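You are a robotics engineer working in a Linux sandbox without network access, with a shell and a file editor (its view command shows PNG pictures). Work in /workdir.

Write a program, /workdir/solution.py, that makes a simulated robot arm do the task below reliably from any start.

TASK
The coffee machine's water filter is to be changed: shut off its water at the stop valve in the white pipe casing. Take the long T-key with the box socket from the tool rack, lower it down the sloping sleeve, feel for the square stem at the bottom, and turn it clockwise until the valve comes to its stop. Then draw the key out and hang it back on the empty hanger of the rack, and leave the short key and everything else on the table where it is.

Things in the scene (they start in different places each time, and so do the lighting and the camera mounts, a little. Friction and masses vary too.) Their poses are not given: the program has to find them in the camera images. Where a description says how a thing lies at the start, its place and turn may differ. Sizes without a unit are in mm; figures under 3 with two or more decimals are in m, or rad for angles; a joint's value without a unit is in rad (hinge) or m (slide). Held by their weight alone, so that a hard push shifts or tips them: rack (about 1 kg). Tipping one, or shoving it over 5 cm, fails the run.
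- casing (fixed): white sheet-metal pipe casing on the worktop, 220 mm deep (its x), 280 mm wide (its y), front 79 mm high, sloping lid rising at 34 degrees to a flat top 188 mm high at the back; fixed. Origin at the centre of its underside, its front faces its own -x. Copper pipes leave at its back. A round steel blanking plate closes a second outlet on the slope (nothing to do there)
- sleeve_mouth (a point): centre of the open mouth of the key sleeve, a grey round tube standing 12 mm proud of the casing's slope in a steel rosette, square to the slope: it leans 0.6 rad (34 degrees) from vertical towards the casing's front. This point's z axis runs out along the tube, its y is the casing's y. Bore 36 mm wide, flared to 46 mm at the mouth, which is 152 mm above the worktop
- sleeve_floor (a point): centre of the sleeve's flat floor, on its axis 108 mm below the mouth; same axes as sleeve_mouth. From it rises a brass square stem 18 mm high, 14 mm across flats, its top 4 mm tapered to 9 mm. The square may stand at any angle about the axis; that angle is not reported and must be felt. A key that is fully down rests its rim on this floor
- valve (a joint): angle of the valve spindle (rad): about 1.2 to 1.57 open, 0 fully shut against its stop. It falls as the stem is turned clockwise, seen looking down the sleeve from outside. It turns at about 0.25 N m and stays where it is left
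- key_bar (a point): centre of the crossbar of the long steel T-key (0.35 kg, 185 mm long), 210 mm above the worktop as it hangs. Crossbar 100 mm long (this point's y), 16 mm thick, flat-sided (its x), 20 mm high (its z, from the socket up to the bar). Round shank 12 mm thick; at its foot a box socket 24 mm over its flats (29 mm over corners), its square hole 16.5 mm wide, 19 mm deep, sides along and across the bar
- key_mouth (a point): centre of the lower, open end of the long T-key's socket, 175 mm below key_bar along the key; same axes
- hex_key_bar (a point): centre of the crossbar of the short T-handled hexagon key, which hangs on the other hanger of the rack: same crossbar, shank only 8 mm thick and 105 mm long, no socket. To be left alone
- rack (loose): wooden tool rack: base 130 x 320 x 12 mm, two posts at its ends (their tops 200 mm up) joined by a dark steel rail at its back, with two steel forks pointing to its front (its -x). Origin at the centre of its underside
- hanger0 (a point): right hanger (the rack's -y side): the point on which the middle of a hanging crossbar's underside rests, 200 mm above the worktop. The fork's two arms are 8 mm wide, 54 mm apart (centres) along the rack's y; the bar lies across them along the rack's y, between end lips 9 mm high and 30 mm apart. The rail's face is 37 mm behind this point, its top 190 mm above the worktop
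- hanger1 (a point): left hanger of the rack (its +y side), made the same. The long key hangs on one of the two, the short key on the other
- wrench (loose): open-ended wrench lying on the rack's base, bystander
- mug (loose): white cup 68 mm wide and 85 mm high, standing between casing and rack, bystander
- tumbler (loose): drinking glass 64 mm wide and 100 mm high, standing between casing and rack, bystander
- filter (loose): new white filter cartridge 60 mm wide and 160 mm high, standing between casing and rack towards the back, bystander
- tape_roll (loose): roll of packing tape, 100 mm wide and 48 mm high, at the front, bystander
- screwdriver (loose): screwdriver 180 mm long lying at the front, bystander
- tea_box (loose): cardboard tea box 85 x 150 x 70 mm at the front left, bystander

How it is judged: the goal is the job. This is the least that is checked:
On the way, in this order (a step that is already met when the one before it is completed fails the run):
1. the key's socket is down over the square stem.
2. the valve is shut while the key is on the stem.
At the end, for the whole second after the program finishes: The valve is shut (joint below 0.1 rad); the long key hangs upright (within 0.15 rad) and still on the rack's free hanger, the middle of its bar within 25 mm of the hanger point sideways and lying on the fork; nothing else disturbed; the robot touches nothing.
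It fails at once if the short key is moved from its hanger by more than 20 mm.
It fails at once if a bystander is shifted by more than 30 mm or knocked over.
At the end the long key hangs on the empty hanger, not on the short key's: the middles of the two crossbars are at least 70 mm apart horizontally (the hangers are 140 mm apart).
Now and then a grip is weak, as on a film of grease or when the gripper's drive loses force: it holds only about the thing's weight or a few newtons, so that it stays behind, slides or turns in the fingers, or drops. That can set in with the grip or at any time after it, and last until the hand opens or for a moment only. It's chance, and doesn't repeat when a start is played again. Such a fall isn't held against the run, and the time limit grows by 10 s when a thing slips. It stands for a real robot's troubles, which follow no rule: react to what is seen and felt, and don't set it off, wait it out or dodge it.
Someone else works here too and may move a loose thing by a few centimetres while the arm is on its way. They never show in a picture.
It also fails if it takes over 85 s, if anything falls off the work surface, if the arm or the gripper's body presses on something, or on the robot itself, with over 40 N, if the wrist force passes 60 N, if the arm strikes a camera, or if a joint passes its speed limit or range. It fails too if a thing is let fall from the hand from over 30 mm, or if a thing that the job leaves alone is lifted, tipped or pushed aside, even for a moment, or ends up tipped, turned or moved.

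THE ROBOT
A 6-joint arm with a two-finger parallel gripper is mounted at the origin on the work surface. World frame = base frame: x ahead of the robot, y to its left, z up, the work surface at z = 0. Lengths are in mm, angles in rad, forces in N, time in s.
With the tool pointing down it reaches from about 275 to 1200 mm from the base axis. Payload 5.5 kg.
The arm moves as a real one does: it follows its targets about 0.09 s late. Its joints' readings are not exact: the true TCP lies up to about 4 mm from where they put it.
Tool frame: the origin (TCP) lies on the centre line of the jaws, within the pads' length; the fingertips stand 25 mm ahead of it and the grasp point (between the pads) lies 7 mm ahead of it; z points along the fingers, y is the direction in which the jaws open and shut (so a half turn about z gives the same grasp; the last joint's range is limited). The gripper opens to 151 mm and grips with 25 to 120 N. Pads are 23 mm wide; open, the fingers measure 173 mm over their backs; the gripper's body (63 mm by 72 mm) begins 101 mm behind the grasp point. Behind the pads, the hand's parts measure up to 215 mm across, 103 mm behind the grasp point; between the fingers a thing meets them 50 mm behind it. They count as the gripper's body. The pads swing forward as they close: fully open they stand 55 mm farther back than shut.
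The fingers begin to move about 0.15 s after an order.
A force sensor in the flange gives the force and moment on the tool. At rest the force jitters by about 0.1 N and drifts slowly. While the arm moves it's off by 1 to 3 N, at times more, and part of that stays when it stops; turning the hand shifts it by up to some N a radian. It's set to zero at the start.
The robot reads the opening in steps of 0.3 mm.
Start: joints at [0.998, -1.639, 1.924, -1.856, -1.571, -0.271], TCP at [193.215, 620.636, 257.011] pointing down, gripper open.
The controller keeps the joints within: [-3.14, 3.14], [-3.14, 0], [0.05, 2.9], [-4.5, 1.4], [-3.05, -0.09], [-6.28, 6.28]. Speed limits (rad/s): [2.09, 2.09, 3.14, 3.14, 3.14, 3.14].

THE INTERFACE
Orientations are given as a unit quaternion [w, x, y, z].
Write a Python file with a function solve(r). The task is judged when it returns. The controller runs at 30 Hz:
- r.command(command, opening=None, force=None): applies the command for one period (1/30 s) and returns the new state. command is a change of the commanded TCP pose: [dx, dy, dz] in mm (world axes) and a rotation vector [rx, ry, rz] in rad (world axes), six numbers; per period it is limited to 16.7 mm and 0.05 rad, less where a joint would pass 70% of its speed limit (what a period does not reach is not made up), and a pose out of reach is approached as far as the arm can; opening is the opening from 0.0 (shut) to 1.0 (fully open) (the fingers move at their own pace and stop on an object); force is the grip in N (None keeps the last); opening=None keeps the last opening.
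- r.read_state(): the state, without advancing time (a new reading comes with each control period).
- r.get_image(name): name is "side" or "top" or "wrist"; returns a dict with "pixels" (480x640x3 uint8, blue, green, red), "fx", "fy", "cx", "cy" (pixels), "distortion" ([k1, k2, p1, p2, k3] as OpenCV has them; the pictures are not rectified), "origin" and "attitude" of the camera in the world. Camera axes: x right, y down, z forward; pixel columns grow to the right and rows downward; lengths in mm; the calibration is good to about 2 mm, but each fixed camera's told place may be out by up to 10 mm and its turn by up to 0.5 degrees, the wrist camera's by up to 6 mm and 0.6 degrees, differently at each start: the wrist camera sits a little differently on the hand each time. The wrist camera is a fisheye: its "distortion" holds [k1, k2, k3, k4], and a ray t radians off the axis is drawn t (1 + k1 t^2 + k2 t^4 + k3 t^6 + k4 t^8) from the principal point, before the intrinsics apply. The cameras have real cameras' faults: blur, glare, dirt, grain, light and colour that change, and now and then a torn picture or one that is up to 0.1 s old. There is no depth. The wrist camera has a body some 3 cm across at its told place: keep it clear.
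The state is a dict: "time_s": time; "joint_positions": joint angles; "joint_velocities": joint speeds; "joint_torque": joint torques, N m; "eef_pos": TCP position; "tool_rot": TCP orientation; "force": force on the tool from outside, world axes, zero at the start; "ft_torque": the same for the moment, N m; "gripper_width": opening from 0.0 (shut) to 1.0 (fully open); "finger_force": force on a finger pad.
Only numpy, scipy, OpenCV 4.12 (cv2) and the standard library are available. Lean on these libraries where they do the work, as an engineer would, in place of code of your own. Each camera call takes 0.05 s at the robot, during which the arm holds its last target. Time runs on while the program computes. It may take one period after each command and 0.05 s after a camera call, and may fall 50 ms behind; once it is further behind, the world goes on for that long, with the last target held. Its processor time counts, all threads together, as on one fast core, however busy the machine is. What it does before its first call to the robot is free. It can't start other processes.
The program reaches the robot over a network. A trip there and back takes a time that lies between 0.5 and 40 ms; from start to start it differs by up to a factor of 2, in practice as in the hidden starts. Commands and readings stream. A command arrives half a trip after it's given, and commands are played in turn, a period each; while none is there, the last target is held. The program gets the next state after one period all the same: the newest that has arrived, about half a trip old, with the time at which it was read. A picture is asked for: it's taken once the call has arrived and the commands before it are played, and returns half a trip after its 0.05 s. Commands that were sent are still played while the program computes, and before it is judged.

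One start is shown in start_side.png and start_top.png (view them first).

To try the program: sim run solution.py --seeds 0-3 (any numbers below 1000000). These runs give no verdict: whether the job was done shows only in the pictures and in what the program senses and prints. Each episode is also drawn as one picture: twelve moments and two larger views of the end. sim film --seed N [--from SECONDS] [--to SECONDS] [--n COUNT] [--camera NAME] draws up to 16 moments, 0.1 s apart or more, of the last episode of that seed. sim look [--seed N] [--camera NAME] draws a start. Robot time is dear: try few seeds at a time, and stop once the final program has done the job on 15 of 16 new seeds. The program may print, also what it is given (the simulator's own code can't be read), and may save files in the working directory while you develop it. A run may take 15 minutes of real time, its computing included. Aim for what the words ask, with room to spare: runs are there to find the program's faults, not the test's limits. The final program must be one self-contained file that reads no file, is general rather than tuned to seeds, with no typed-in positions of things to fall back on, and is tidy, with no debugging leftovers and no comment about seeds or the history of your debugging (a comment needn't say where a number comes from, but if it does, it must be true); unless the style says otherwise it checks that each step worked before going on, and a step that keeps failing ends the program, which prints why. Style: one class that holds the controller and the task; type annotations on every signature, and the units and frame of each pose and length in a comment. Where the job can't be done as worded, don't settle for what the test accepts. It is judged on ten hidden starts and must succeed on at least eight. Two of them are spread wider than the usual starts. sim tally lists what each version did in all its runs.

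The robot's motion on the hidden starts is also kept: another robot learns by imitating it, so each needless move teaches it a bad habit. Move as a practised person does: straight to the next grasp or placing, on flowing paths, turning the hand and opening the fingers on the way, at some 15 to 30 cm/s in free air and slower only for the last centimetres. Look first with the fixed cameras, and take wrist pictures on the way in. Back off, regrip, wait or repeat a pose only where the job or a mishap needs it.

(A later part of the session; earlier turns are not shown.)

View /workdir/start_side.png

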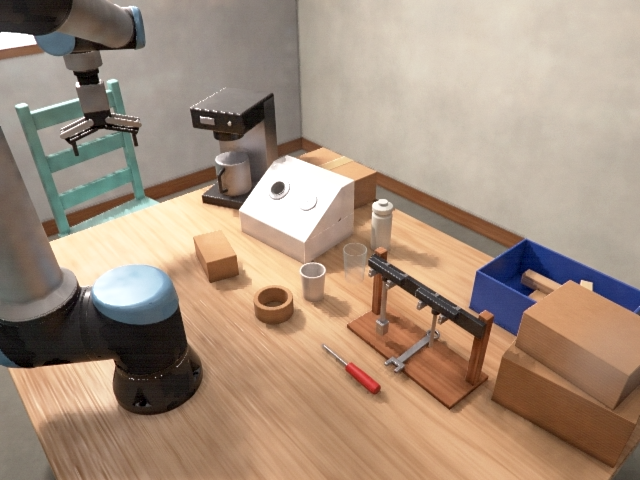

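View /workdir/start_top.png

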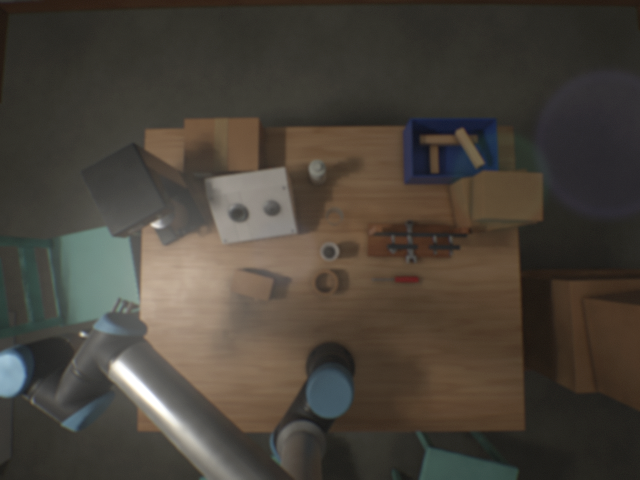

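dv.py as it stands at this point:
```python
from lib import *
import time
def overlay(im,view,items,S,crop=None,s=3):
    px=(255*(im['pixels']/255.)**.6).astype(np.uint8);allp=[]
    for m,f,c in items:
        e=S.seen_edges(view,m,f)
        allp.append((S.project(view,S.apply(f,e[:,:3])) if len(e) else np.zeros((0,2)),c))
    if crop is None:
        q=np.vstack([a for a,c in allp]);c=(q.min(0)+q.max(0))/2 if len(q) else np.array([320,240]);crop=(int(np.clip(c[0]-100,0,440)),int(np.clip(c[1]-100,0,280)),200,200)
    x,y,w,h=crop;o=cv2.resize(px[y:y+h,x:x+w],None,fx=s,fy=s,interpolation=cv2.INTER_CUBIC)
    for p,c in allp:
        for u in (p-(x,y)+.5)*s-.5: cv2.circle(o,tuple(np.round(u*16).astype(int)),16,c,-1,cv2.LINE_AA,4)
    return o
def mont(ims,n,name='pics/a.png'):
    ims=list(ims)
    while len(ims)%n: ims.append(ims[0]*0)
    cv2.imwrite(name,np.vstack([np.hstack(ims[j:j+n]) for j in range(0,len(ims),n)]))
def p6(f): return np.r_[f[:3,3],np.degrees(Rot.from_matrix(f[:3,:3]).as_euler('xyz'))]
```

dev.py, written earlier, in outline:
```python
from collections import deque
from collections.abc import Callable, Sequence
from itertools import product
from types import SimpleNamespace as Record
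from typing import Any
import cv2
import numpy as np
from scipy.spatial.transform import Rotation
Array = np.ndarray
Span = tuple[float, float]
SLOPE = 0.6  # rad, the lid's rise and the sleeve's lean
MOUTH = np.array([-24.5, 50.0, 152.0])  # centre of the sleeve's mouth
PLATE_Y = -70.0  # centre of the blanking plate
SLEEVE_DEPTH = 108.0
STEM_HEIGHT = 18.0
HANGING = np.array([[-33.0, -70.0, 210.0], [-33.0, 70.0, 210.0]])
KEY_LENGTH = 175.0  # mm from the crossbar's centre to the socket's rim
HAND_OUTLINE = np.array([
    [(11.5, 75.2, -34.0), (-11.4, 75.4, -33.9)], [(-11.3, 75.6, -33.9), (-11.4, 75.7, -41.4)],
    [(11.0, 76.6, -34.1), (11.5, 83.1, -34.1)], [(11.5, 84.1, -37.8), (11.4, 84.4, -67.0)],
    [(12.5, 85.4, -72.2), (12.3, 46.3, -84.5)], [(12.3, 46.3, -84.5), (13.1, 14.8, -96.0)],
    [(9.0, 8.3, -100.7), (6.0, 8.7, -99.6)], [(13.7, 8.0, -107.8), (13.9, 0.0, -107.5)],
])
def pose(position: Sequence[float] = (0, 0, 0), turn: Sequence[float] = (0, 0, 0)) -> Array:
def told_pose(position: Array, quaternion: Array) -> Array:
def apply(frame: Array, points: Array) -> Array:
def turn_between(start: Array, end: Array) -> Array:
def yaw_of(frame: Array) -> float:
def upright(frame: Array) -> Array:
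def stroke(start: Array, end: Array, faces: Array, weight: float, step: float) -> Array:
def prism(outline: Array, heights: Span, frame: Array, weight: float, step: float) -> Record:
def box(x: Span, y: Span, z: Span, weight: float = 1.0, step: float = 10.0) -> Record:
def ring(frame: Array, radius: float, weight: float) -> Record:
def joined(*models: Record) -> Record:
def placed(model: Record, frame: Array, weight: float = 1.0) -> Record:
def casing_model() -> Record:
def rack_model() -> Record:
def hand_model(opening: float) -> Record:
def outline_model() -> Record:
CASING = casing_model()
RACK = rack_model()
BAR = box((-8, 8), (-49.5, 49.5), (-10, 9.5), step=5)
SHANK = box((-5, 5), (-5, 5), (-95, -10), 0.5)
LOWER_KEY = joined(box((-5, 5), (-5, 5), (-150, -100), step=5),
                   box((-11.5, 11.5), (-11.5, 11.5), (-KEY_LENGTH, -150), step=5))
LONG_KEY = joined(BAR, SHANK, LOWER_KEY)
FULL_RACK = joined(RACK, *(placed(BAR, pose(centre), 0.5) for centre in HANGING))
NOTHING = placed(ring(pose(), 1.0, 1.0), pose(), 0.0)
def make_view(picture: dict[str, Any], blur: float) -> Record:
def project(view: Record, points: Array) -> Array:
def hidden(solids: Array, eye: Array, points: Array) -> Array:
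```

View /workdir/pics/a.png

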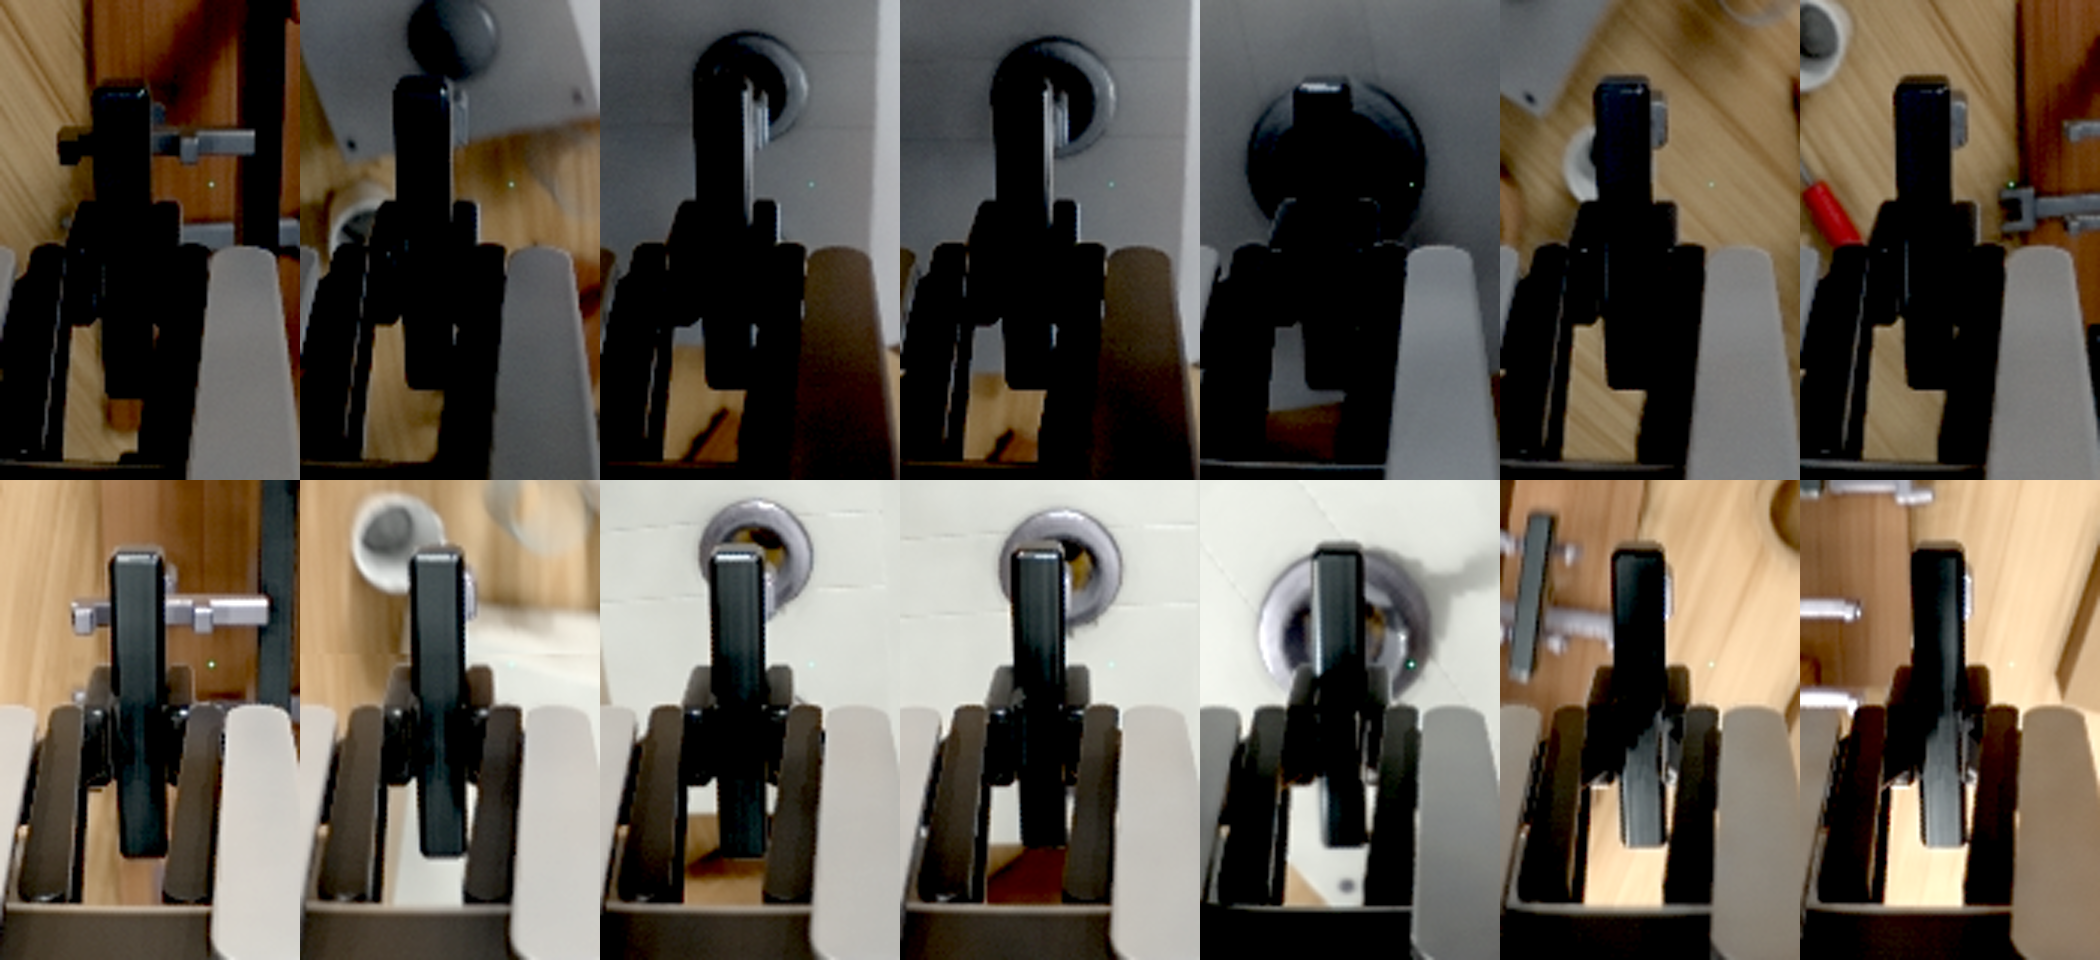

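```bash
cd /workdir; cat > an.py <<'E'
from dv import *
import importlib,sys,io,contextlib
import dev as S
from itertools import product
from scipy.optimize import least_squares
def episode(seed):
    d=pickle.load(open('data/run_%02d.pkl'%seed,'rb'))
    P=[p for p in d['pics'] if p['name']=='wrist']
    v=S.make_view(P[0]['im'],.7);T=S.told_pose(P[0]['before']['eef_pos'],P[0]['before']['tool_rot']);C=np.linalg.inv(T)@v.camera;v.camera=C
    q,f=max((S.fit(v,S.outline_model(),S.pose(s),(3,3,3,.005,.005,.005),(5,4,3,2,2)) for s in product((-4,0,4),repeat=3)),key=lambda a:a[0])
    M=np.linalg.inv(f)@C;V=[]
    for p in P[1:]:
        v=S.make_view(p['im'],.7);v.hand=v.camera@np.linalg.inv(C);v.camera=v.hand@M;v.w=p['before']['gripper_width']*151
        v.screen=S.placed(S.hand_model(v.w),v.hand,0);v.p=p;V.append(v)
    return d,V
E
cat > t3.py <<'E'
from an import *
co=pickle.load(open('data/coarse.pkl','rb'));A=[]
lid=S.pose(S.MOUTH,(0,-S.SLOPE,0))
for seed in range(5):
    d,V=episode(seed)
    for v in V:
        if v.w>14: continue
        key=v.hand@np.linalg.inv(S.HOLD)
        tilt=np.degrees(np.arccos(-v.hand[2,2]))
        bare=S.Record(**{**vars(v),'screen':S.placed(S.BAR,key,0)})
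        sock=S.box((-12,12),(-12,12),(-175,-150),step=3)
        q,k=S.fit(bare,sock,key,(3,3,.1,.001,.001,.001),(3,2,2))
        s='%d t%.1f tilt %.0f sock %.2f %s'%(seed,v.p['before']['time_s'],tilt,q,(np.linalg.inv(key)@k)[:2,3].round(1))
        if tilt>20 and v.hand[2,3]>280 and v.p['before']['time_s']<13:
            v.screen=S.joined(v.screen,S.placed(S.LONG_KEY,key,0))
            sc,f=S.track(v,S.CASING,co[seed][0],36)
            q,g=S.fit(v,S.ring(S.pose((0,0,-11)),35,1),f@lid,(4,4,4,.001,.001,.001),(3,2,2))
            s+=' casing %s ring %.2f %s'%(p6(f).round(1),q,(np.linalg.inv(f@lid)@g)[:3,3].round(1))
            if tilt>30:A.append(overlay(v.p['im'],v,[(S.CASING,f,(0,255,0)),(S.LOWER_KEY,key,(0,0,255))],S,(230,160,150,120),5))
        print(s)
mont(A[:6],3)
E
python3 t3.py
```

View /workdir/pics/a.png

```text
0 t6.3 tilt 0 sock 0.42 [-2.   0.8]
0 t7.6 tilt 2 sock 0.57 [-1.7  0.7]
0 t8.5 tilt 27 sock 0.68 [-1.7  0.3] casing [ 522.9 -152.9   -0.4    0.2    0.2  -10.6] ring 0.63 [1.6 0.  1.4]
0 t9.0 tilt 34 sock 0.74 [-1.9 -0.6] casing [ 525.1 -153.    -1.4    0.     0.1  -10.7] ring 0.60 [0.7 0.  0.4]
0 t17.8 tilt 34 sock 0.21 [-1.8  0.5]
0 t20.0 tilt 11 sock 0.50 [-1.7 -0.1]
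0 t20.6 tilt 1 sock 0.74 [-1.7  0.2]
0 t21.1 tilt 0 sock 0.33 [-1.4  0.4]
0 t21.7 tilt 0 sock 0.31 [-1.5  0.5]
1 t7.4 tilt 0 sock 0.39 [-2.6 -2.2]
1 t9.4 tilt 14 sock 0.80 [-1.1  1.6]
1 t10.2 tilt 28 sock 0.80 [-1.   0.3] casing [516.6 173.3  -0.7  -0.4  -0.2  11.9] ring 0.71 [-0.3  0.7 -0.1]
1 t10.8 tilt 34 sock 0.93 [-1.1  1. ] casing [518.5 174.2  -2.6  -0.2  -0.3  12. ] ring 0.63 [-0.9  0.3 -0.4]
1 t19.1 tilt 34 sock 0.23 [0.6 0.9]
1 t22.0 tilt 6 sock 0.76 [-1.5  1.1]
1 t22.5 tilt 1 sock 0.84 [-1.5  1.1]
1 t23.0 tilt 0 sock 0.71 [1.9 0.6]
1 t23.6 tilt 0 sock 0.67 [-2.2  1.4]
2 t6.4 tilt 0 sock 0.70 [-1.2 -0.8]
2 t8.7 tilt 16 sock 0.92 [-1.1 -1.9]
2 t9.6 tilt 28 sock 0.84 [-1.4 -1.3] casing [ 568.7 -257.9   -1.3    0.1   -0.2   -9.5] ring 0.75 [-0.  -0.   0.1]
2 t10.2 tilt 34 sock 0.82 [-1.4  0.1] casing [ 570.8 -257.8   -2.7    0.2   -0.2   -9.6] ring 0.68 [-0.3 -0.2  0.8]
2 t11.1 tilt 34 sock 0.77 [-1.5 -1.2] casing [ 570.6 -258.5   -2.6    0.1   -0.3   -9.7] ring 0.71 [-0.6 -0.8  1.2]
2 t28.6 tilt 5 sock 0.44 [ 0.2 -0.9]
2 t29.2 tilt 1 sock 0.89 [-1.1 -2. ]
2 t29.7 tilt 0 sock 0.85 [-1.1 -2. ]
2 t30.3 tilt 0 sock 0.53 [-0.9 -2.4]
2 t31.2 tilt 0 sock 0.63 [-0.9 -0.3]
3 t8.1 tilt 0 sock 0.60 [-2.9 -1.2]
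3 t10.8 tilt 18 sock 0.84 [-0.9  1.2]
3 t11.6 tilt 27 sock 0.71 [-1.6  1.8] casing [560.4 156.2  -1.    0.1   0.  -26.2] ring 0.66 [1.9 0.1 1.9]
3 t12.2 tilt 34 sock 0.71 [-1.2  1.3] casing [561.7 155.9  -2.    0.1  -0.  -26.1] ring 0.59 [1.9 1.9 1.8]
3 t22.3 tilt 34 sock 0.12 [1.7 0.1]
3 t26.2 tilt 4 sock 0.77 [-0.8  0.8]
3 t26.7 tilt 0 sock 0.87 [-0.6  1.3]
3 t27.2 tilt 0 sock 0.83 [-0.7  1.4]
3 t27.8 tilt 0 sock 0.75 [-1.1  1. ]
4 t6.0 tilt 0 sock 0.79 [-0.8  0. ]
4 t8.1 tilt 14 sock 0.43 [-0.8  1. ]
4 t8.9 tilt 28 sock 0.84 [-1.6  1.2] casing [ 620.2 -246.7   -1.2   -0.1    0.    -9.6] ring 0.70 [-0.1 -0.  -0.6]
4 t9.5 tilt 34 sock 0.90 [-3.3  2.1] casing [ 621.2 -246.5   -2.1    0.2   -0.    -9.6] ring 0.72 [ 0.  -0.4  0.7]
4 t32.9 tilt 34 sock 0.27 [-1.8 -0.6]
4 t35.9 tilt 6 sock 0.55 [-2.3  0.9]
4 t36.5 tilt 1 sock 0.55 [-2.3  1.1]
4 t37.0 tilt 0 sock 0.49 [-3.   1.3]
4 t37.6 tilt 0 sock 0.44 [-0.2  1.4]
```

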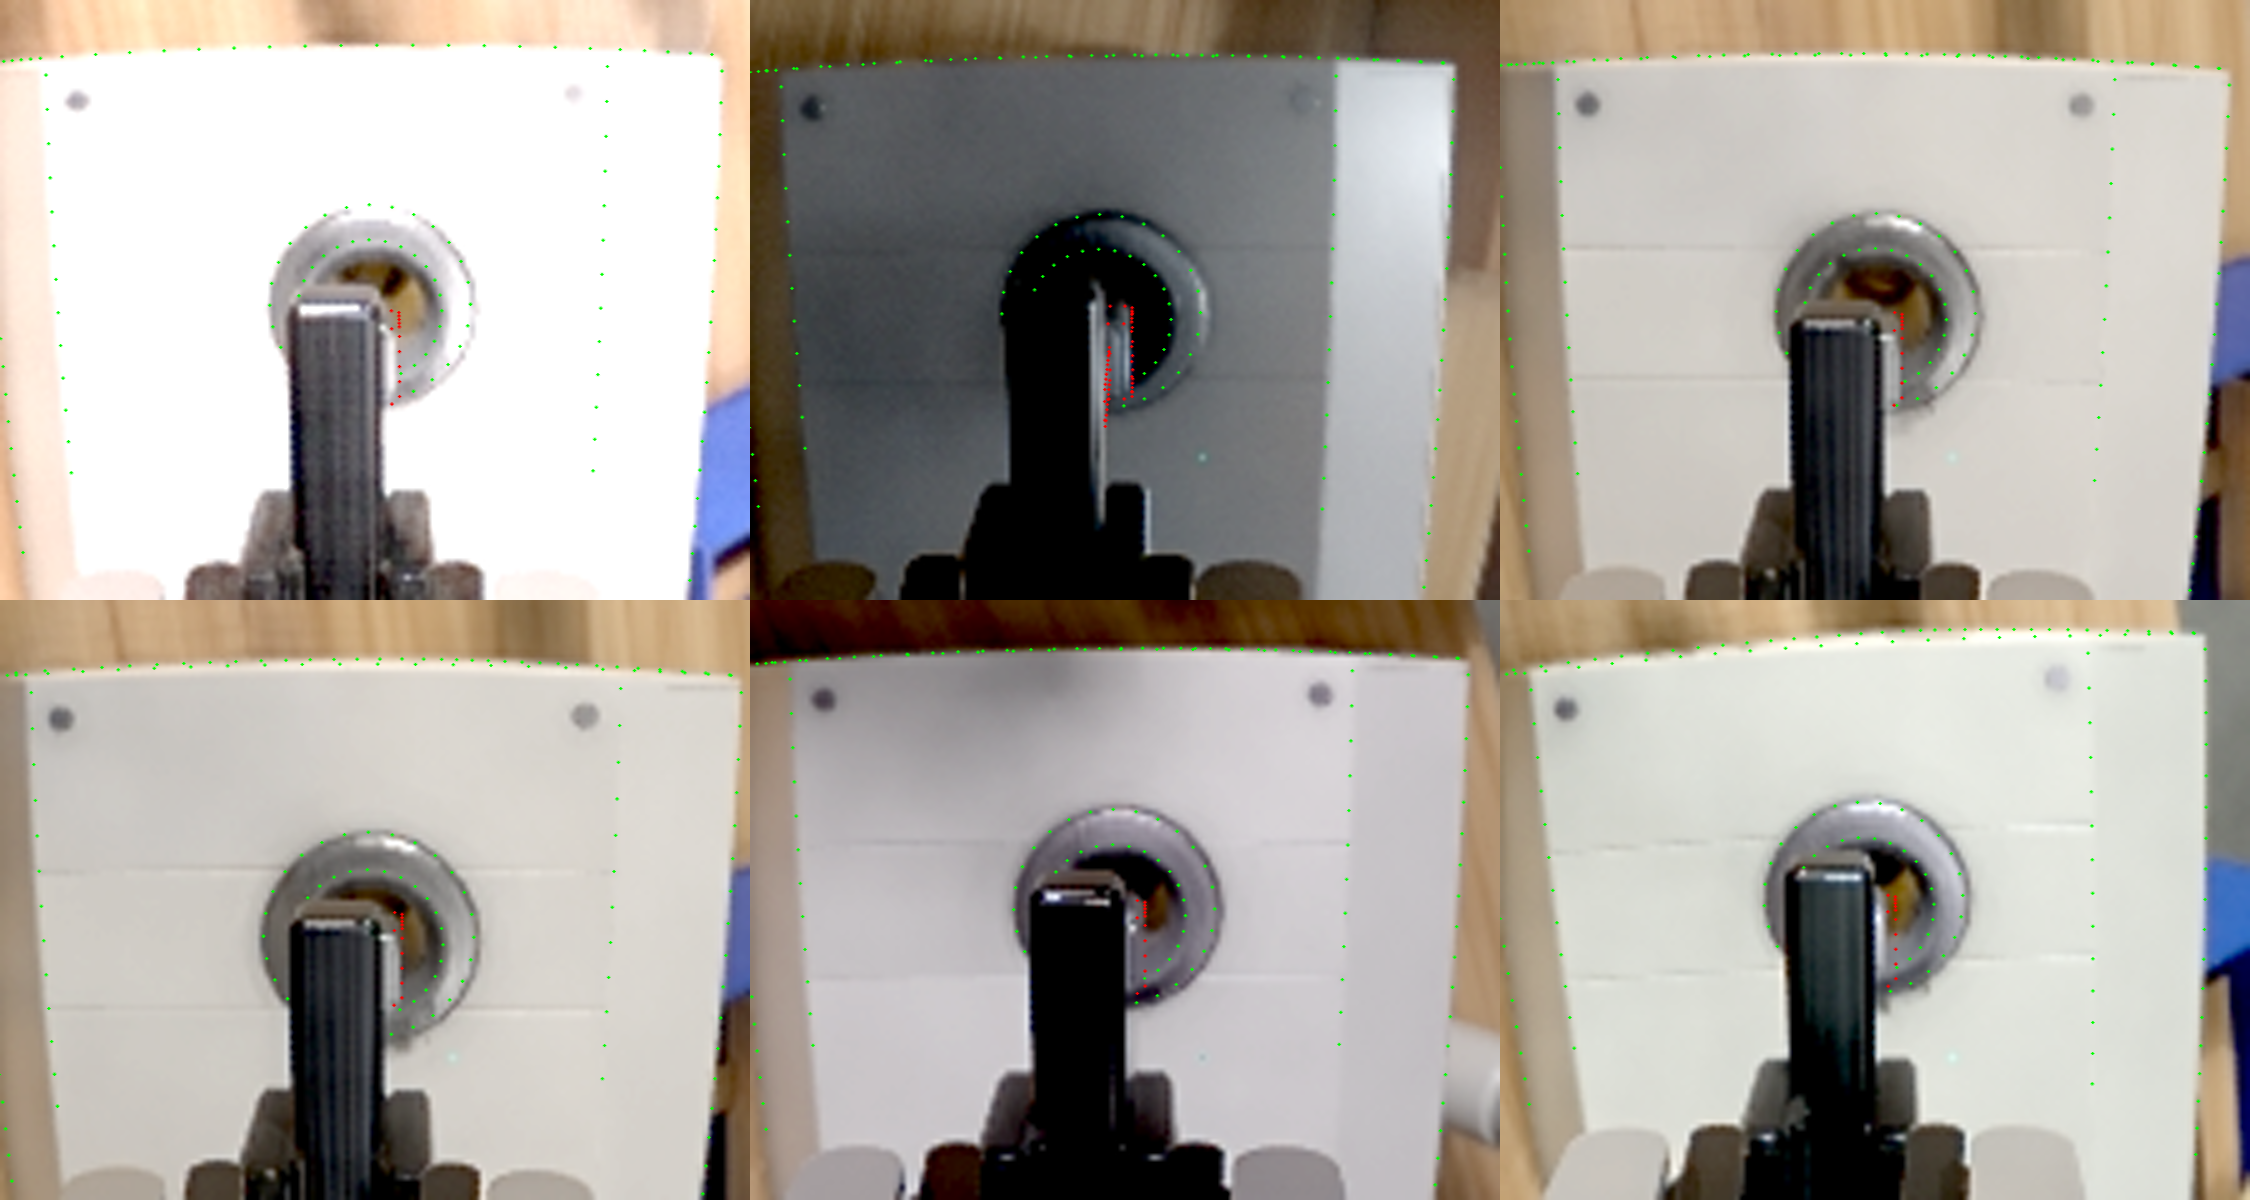

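```bash
cd /workdir; cat > t4.py <<'E'
from an import *
for seed in map(int,sys.argv[1:]):
    d=pickle.load(open('data/run_%02d.pkl'%seed,'rb'));s0=d['pics'][0]['before'];T=S.told_pose(s0['eef_pos'],s0['tool_rot']);n=0
    print('seed',seed)
    for s in d['log']:
        p=T[:3,3]+s['cmd'][:3];T=S.pose(turn=s['cmd'][3:])@T;T[:3,3]=p
        if 'note' in s:
            n+=1
            if n%22==1:
                H=S.told_pose(s['eef_pos'],s['tool_rot']);ax=(T@np.linalg.inv(S.HOLD)@S.pose(turn=(0,0,s['note'][1])))[:3,:3]
                e=(S.apply(H,np.array([0,0,179.]))-S.apply(T,np.array([0,0,179.])))@ax
                print('%.1f'%s['time_s'],'socket err',e.round(1),np.degrees(S.turn_between(T,H)@ax).round(2),np.round(s['note'],2))
E
python3 t4.py 0 1 3
```

```text
seed 0
9.6 socket err [-1.  -0.1  2.8] [0.05 0.04 0.01] [-9.45  0.    0.    0.   -0.28  0.    0.04 -0.  ]
10.3 socket err [-0.5  0.2  0.9] [ 0.03  0.04 -0.02] [ 1.11  0.    0.    0.    0.24 -0.    0.   -0.05]
11.0 socket err [-0.3 -0.1  9.4] [-0.01  0.02 -0.01] [36.03  0.    0.06 -0.06 -0.1  -0.01  1.49 -1.6 ]
11.8 socket err [-0.6  0.2  2.2] [ 0.02  0.05 -0.02] [85.67  0.    0.62 -0.74  0.27 -0.01  1.1  -1.5 ]
12.5 socket err [-0.5  0.1  0.5] [ 0.01  0.04 -0.02] [91.78  0.    0.74 -0.94  0.38 -0.01  0.52 -0.93]
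13.2 socket err [ 0.3 -0.2  0.1] [-0.03 -0.01  4.22] [93.62  0.25  0.75 -0.95  8.54 -0.    0.66 -0.29]
14.0 socket err [-0.7  0.   0.2] [0.   0.05 0.2 ] [95.47  0.54  0.81 -1.05  1.68 -0.04 -0.32 -1.54]
14.7 socket err [-0.3 -0.1  0.1] [-0.03  0.03  3.83] [97.02  0.85  0.76 -2.19  3.92 -0.04 -0.21 -3.16]
15.4 socket err [-1.   0.3 -0.5] [0.02 0.07 5.43] [99.01  1.2   0.53 -3.34 -2.73  0.17 -0.12 -1.76]
16.2 socket err [-1.   0.4 -0.5] [0.05 0.08 5.42] [99.01  1.86  0.45 -3.37  0.55 -0.2  -1.06  0.92]
16.9 socket err [-1.   0.5 -0.5] [0.06 0.07 2.7 ] [99.01  2.25  0.4  -3.32  0.02 -0.17 -0.27  1.03]
17.6 socket err [-0.9  0.5 -0.5] [ 0.06  0.07 -4.46] [99.01  2.34  0.33 -2.47 -0.62 -0.14 -0.15  2.03]
18.4 socket err [ -0.8   0.3 -14.2] [ 0.05  0.07 -0.02] [48.59  2.24  0.4  -2.5  -0.38 -0.2   0.74 -1.17]
seed 1
11.4 socket err [-0.9  0.1  2.7] [-0.01  0.07 -0.04] [-9.51  0.    0.    0.   -0.1  -0.01  0.03  0.02]
12.1 socket err [-0.8  0.1  0.8] [ 0.01  0.07 -0.01] [ 1.08  0.    0.    0.    0.16 -0.    0.01 -0.01]
12.8 socket err [-0.5 -0.1  9.3] [-0.    0.04 -0.01] [35.8   0.    0.01 -0.01  0.52 -0.    1.02 -0.74]
13.6 socket err [-0.8  0.   2.2] [ 0.    0.06 -0.01] [85.63  0.    0.3  -0.21  0.   -0.01  1.18 -0.85]
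14.3 socket err [-0.  -0.1  0.8] [-0.01 -0.01  0.  ] [91.76  0.    0.83 -0.36  3.81 -0.01  2.46 -1.12]
15.1 socket err [-0.5  0.   0.3] [-0.    0.04 -0.  ] [94.9   0.09  1.62 -0.73  0.63 -0.    1.59 -0.64]
15.8 socket err [-0.6  0.   1.4] [-0.    0.04 -0.01] [100.99   0.09   1.96  -0.89   0.41   0.01   1.2   -0.59]
16.5 socket err [-0.6  0.  -0.3] [0.01 0.04 5.39] [103.89   0.32   2.05  -1.01  -0.41   0.02   0.71  -0.07]
17.2 socket err [-0.8  0.  -0.3] [0.   0.06 5.46] [103.89   0.98   2.17  -1.19   2.31   0.35  -0.93  -0.52]
18.0 socket err [-0.8  0.2 -0.3] [0.03 0.07 4.37] [103.89   1.61   1.64  -0.97   3.43   0.31  -1.95   1.58]
18.7 socket err [-0.8  0.2 -0.4] [0.03 0.07 2.73] [103.89   1.96   0.97  -0.21   1.73   0.43  -1.15   1.9 ]
19.5 socket err [-1.   0.1 -5.7] [ 0.01  0.08 -0.01] [87.3   1.71  0.83  0.03 -0.78 -0.07 -0.15  0.05]
20.3 socket err [ -0.7   0.1 -14.2] [ 0.01  0.07 -0.01] [-1.66  1.71  0.83  0.03 -0.33 -0.06 -0.13 -0.13]
seed 3
12.7 socket err [-0.7 -0.4  3.2] [-0.05  0.04 -0.01] [-9.52  0.    0.    0.    0.18  0.    0.01 -0.  ]
13.5 socket err [-0.5 -0.2  1.1] [-0.02  0.04  0.02] [ 1.07  0.    0.    0.    0.14  0.   -0.01  0.01]
14.2 socket err [-0.4 -0.1 10.1] [-0.02  0.03  0.02] [35.75  0.    0.    0.    0.94 -0.    0.31 -0.18]
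14.9 socket err [-0.6 -0.3  2.5] [-0.03  0.04  0.02] [85.62  0.    0.    0.    0.26 -0.01  0.28 -0.2 ]
15.7 socket err [-0.3 -0.1  0.7] [-0.01  0.02  0.01] [91.75  0.    0.    0.    3.78 -0.   -0.1  -0.4 ]
16.4 socket err [-0.2 -0.1  0. ] [-0.02  0.01  4.09] [92.96  0.37  0.44 -0.49  2.93 -0.01  1.33 -1.87]
17.1 socket err [-0.4 -0.2 -0. ] [-0.02  0.03  4.36] [94.08  0.79  0.61 -0.97  3.36 -0.03 -0.18 -1.2 ]
17.9 socket err [-0.6 -0.3  0.3] [-0.02  0.04  0.03] [97.13  0.93  0.61 -0.98  0.46 -0.03 -0.29 -0.26]
18.6 socket err [-0.7 -0.3  0.4] [-0.03  0.04  0.02] [105.6    0.93   0.61  -0.98   0.06  -0.03  -0.32  -0.3 ]
19.3 socket err [-0.1  0.2 -0.6] [0.01 0.01 4.45] [107.4    1.03   0.52  -1.04   9.67  -0.    -1.35  -0.92]
20.1 socket err [-0.7 -0.2 -0.2] [0.   0.06 5.92] [107.34   1.69   0.25  -0.68   0.07   0.32  -1.39   2.42]
20.8 socket err [-0.6 -0.2 -0.2] [0.01 0.05 5.91] [107.34   2.35  -0.17   0.89  -1.75   0.3   -0.17   3.42]
21.5 socket err [-0.5 -0.2 -0.2] [0.   0.04 2.96] [107.34   2.79   0.13   2.57  -2.27   0.26   1.07   2.78]
22.3 socket err [-0.4 -0.1 -0.1] [-0.    0.03 -4.89] [107.34   2.72   0.68   3.48  -0.11   0.04   0.77   1.2 ]
23.1 socket err [ -0.7  -0.3 -11.9] [-0.03  0.05  0.02] [71.73  2.72  0.68  3.49 -1.36 -0.01 -0.01 -0.04]
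```

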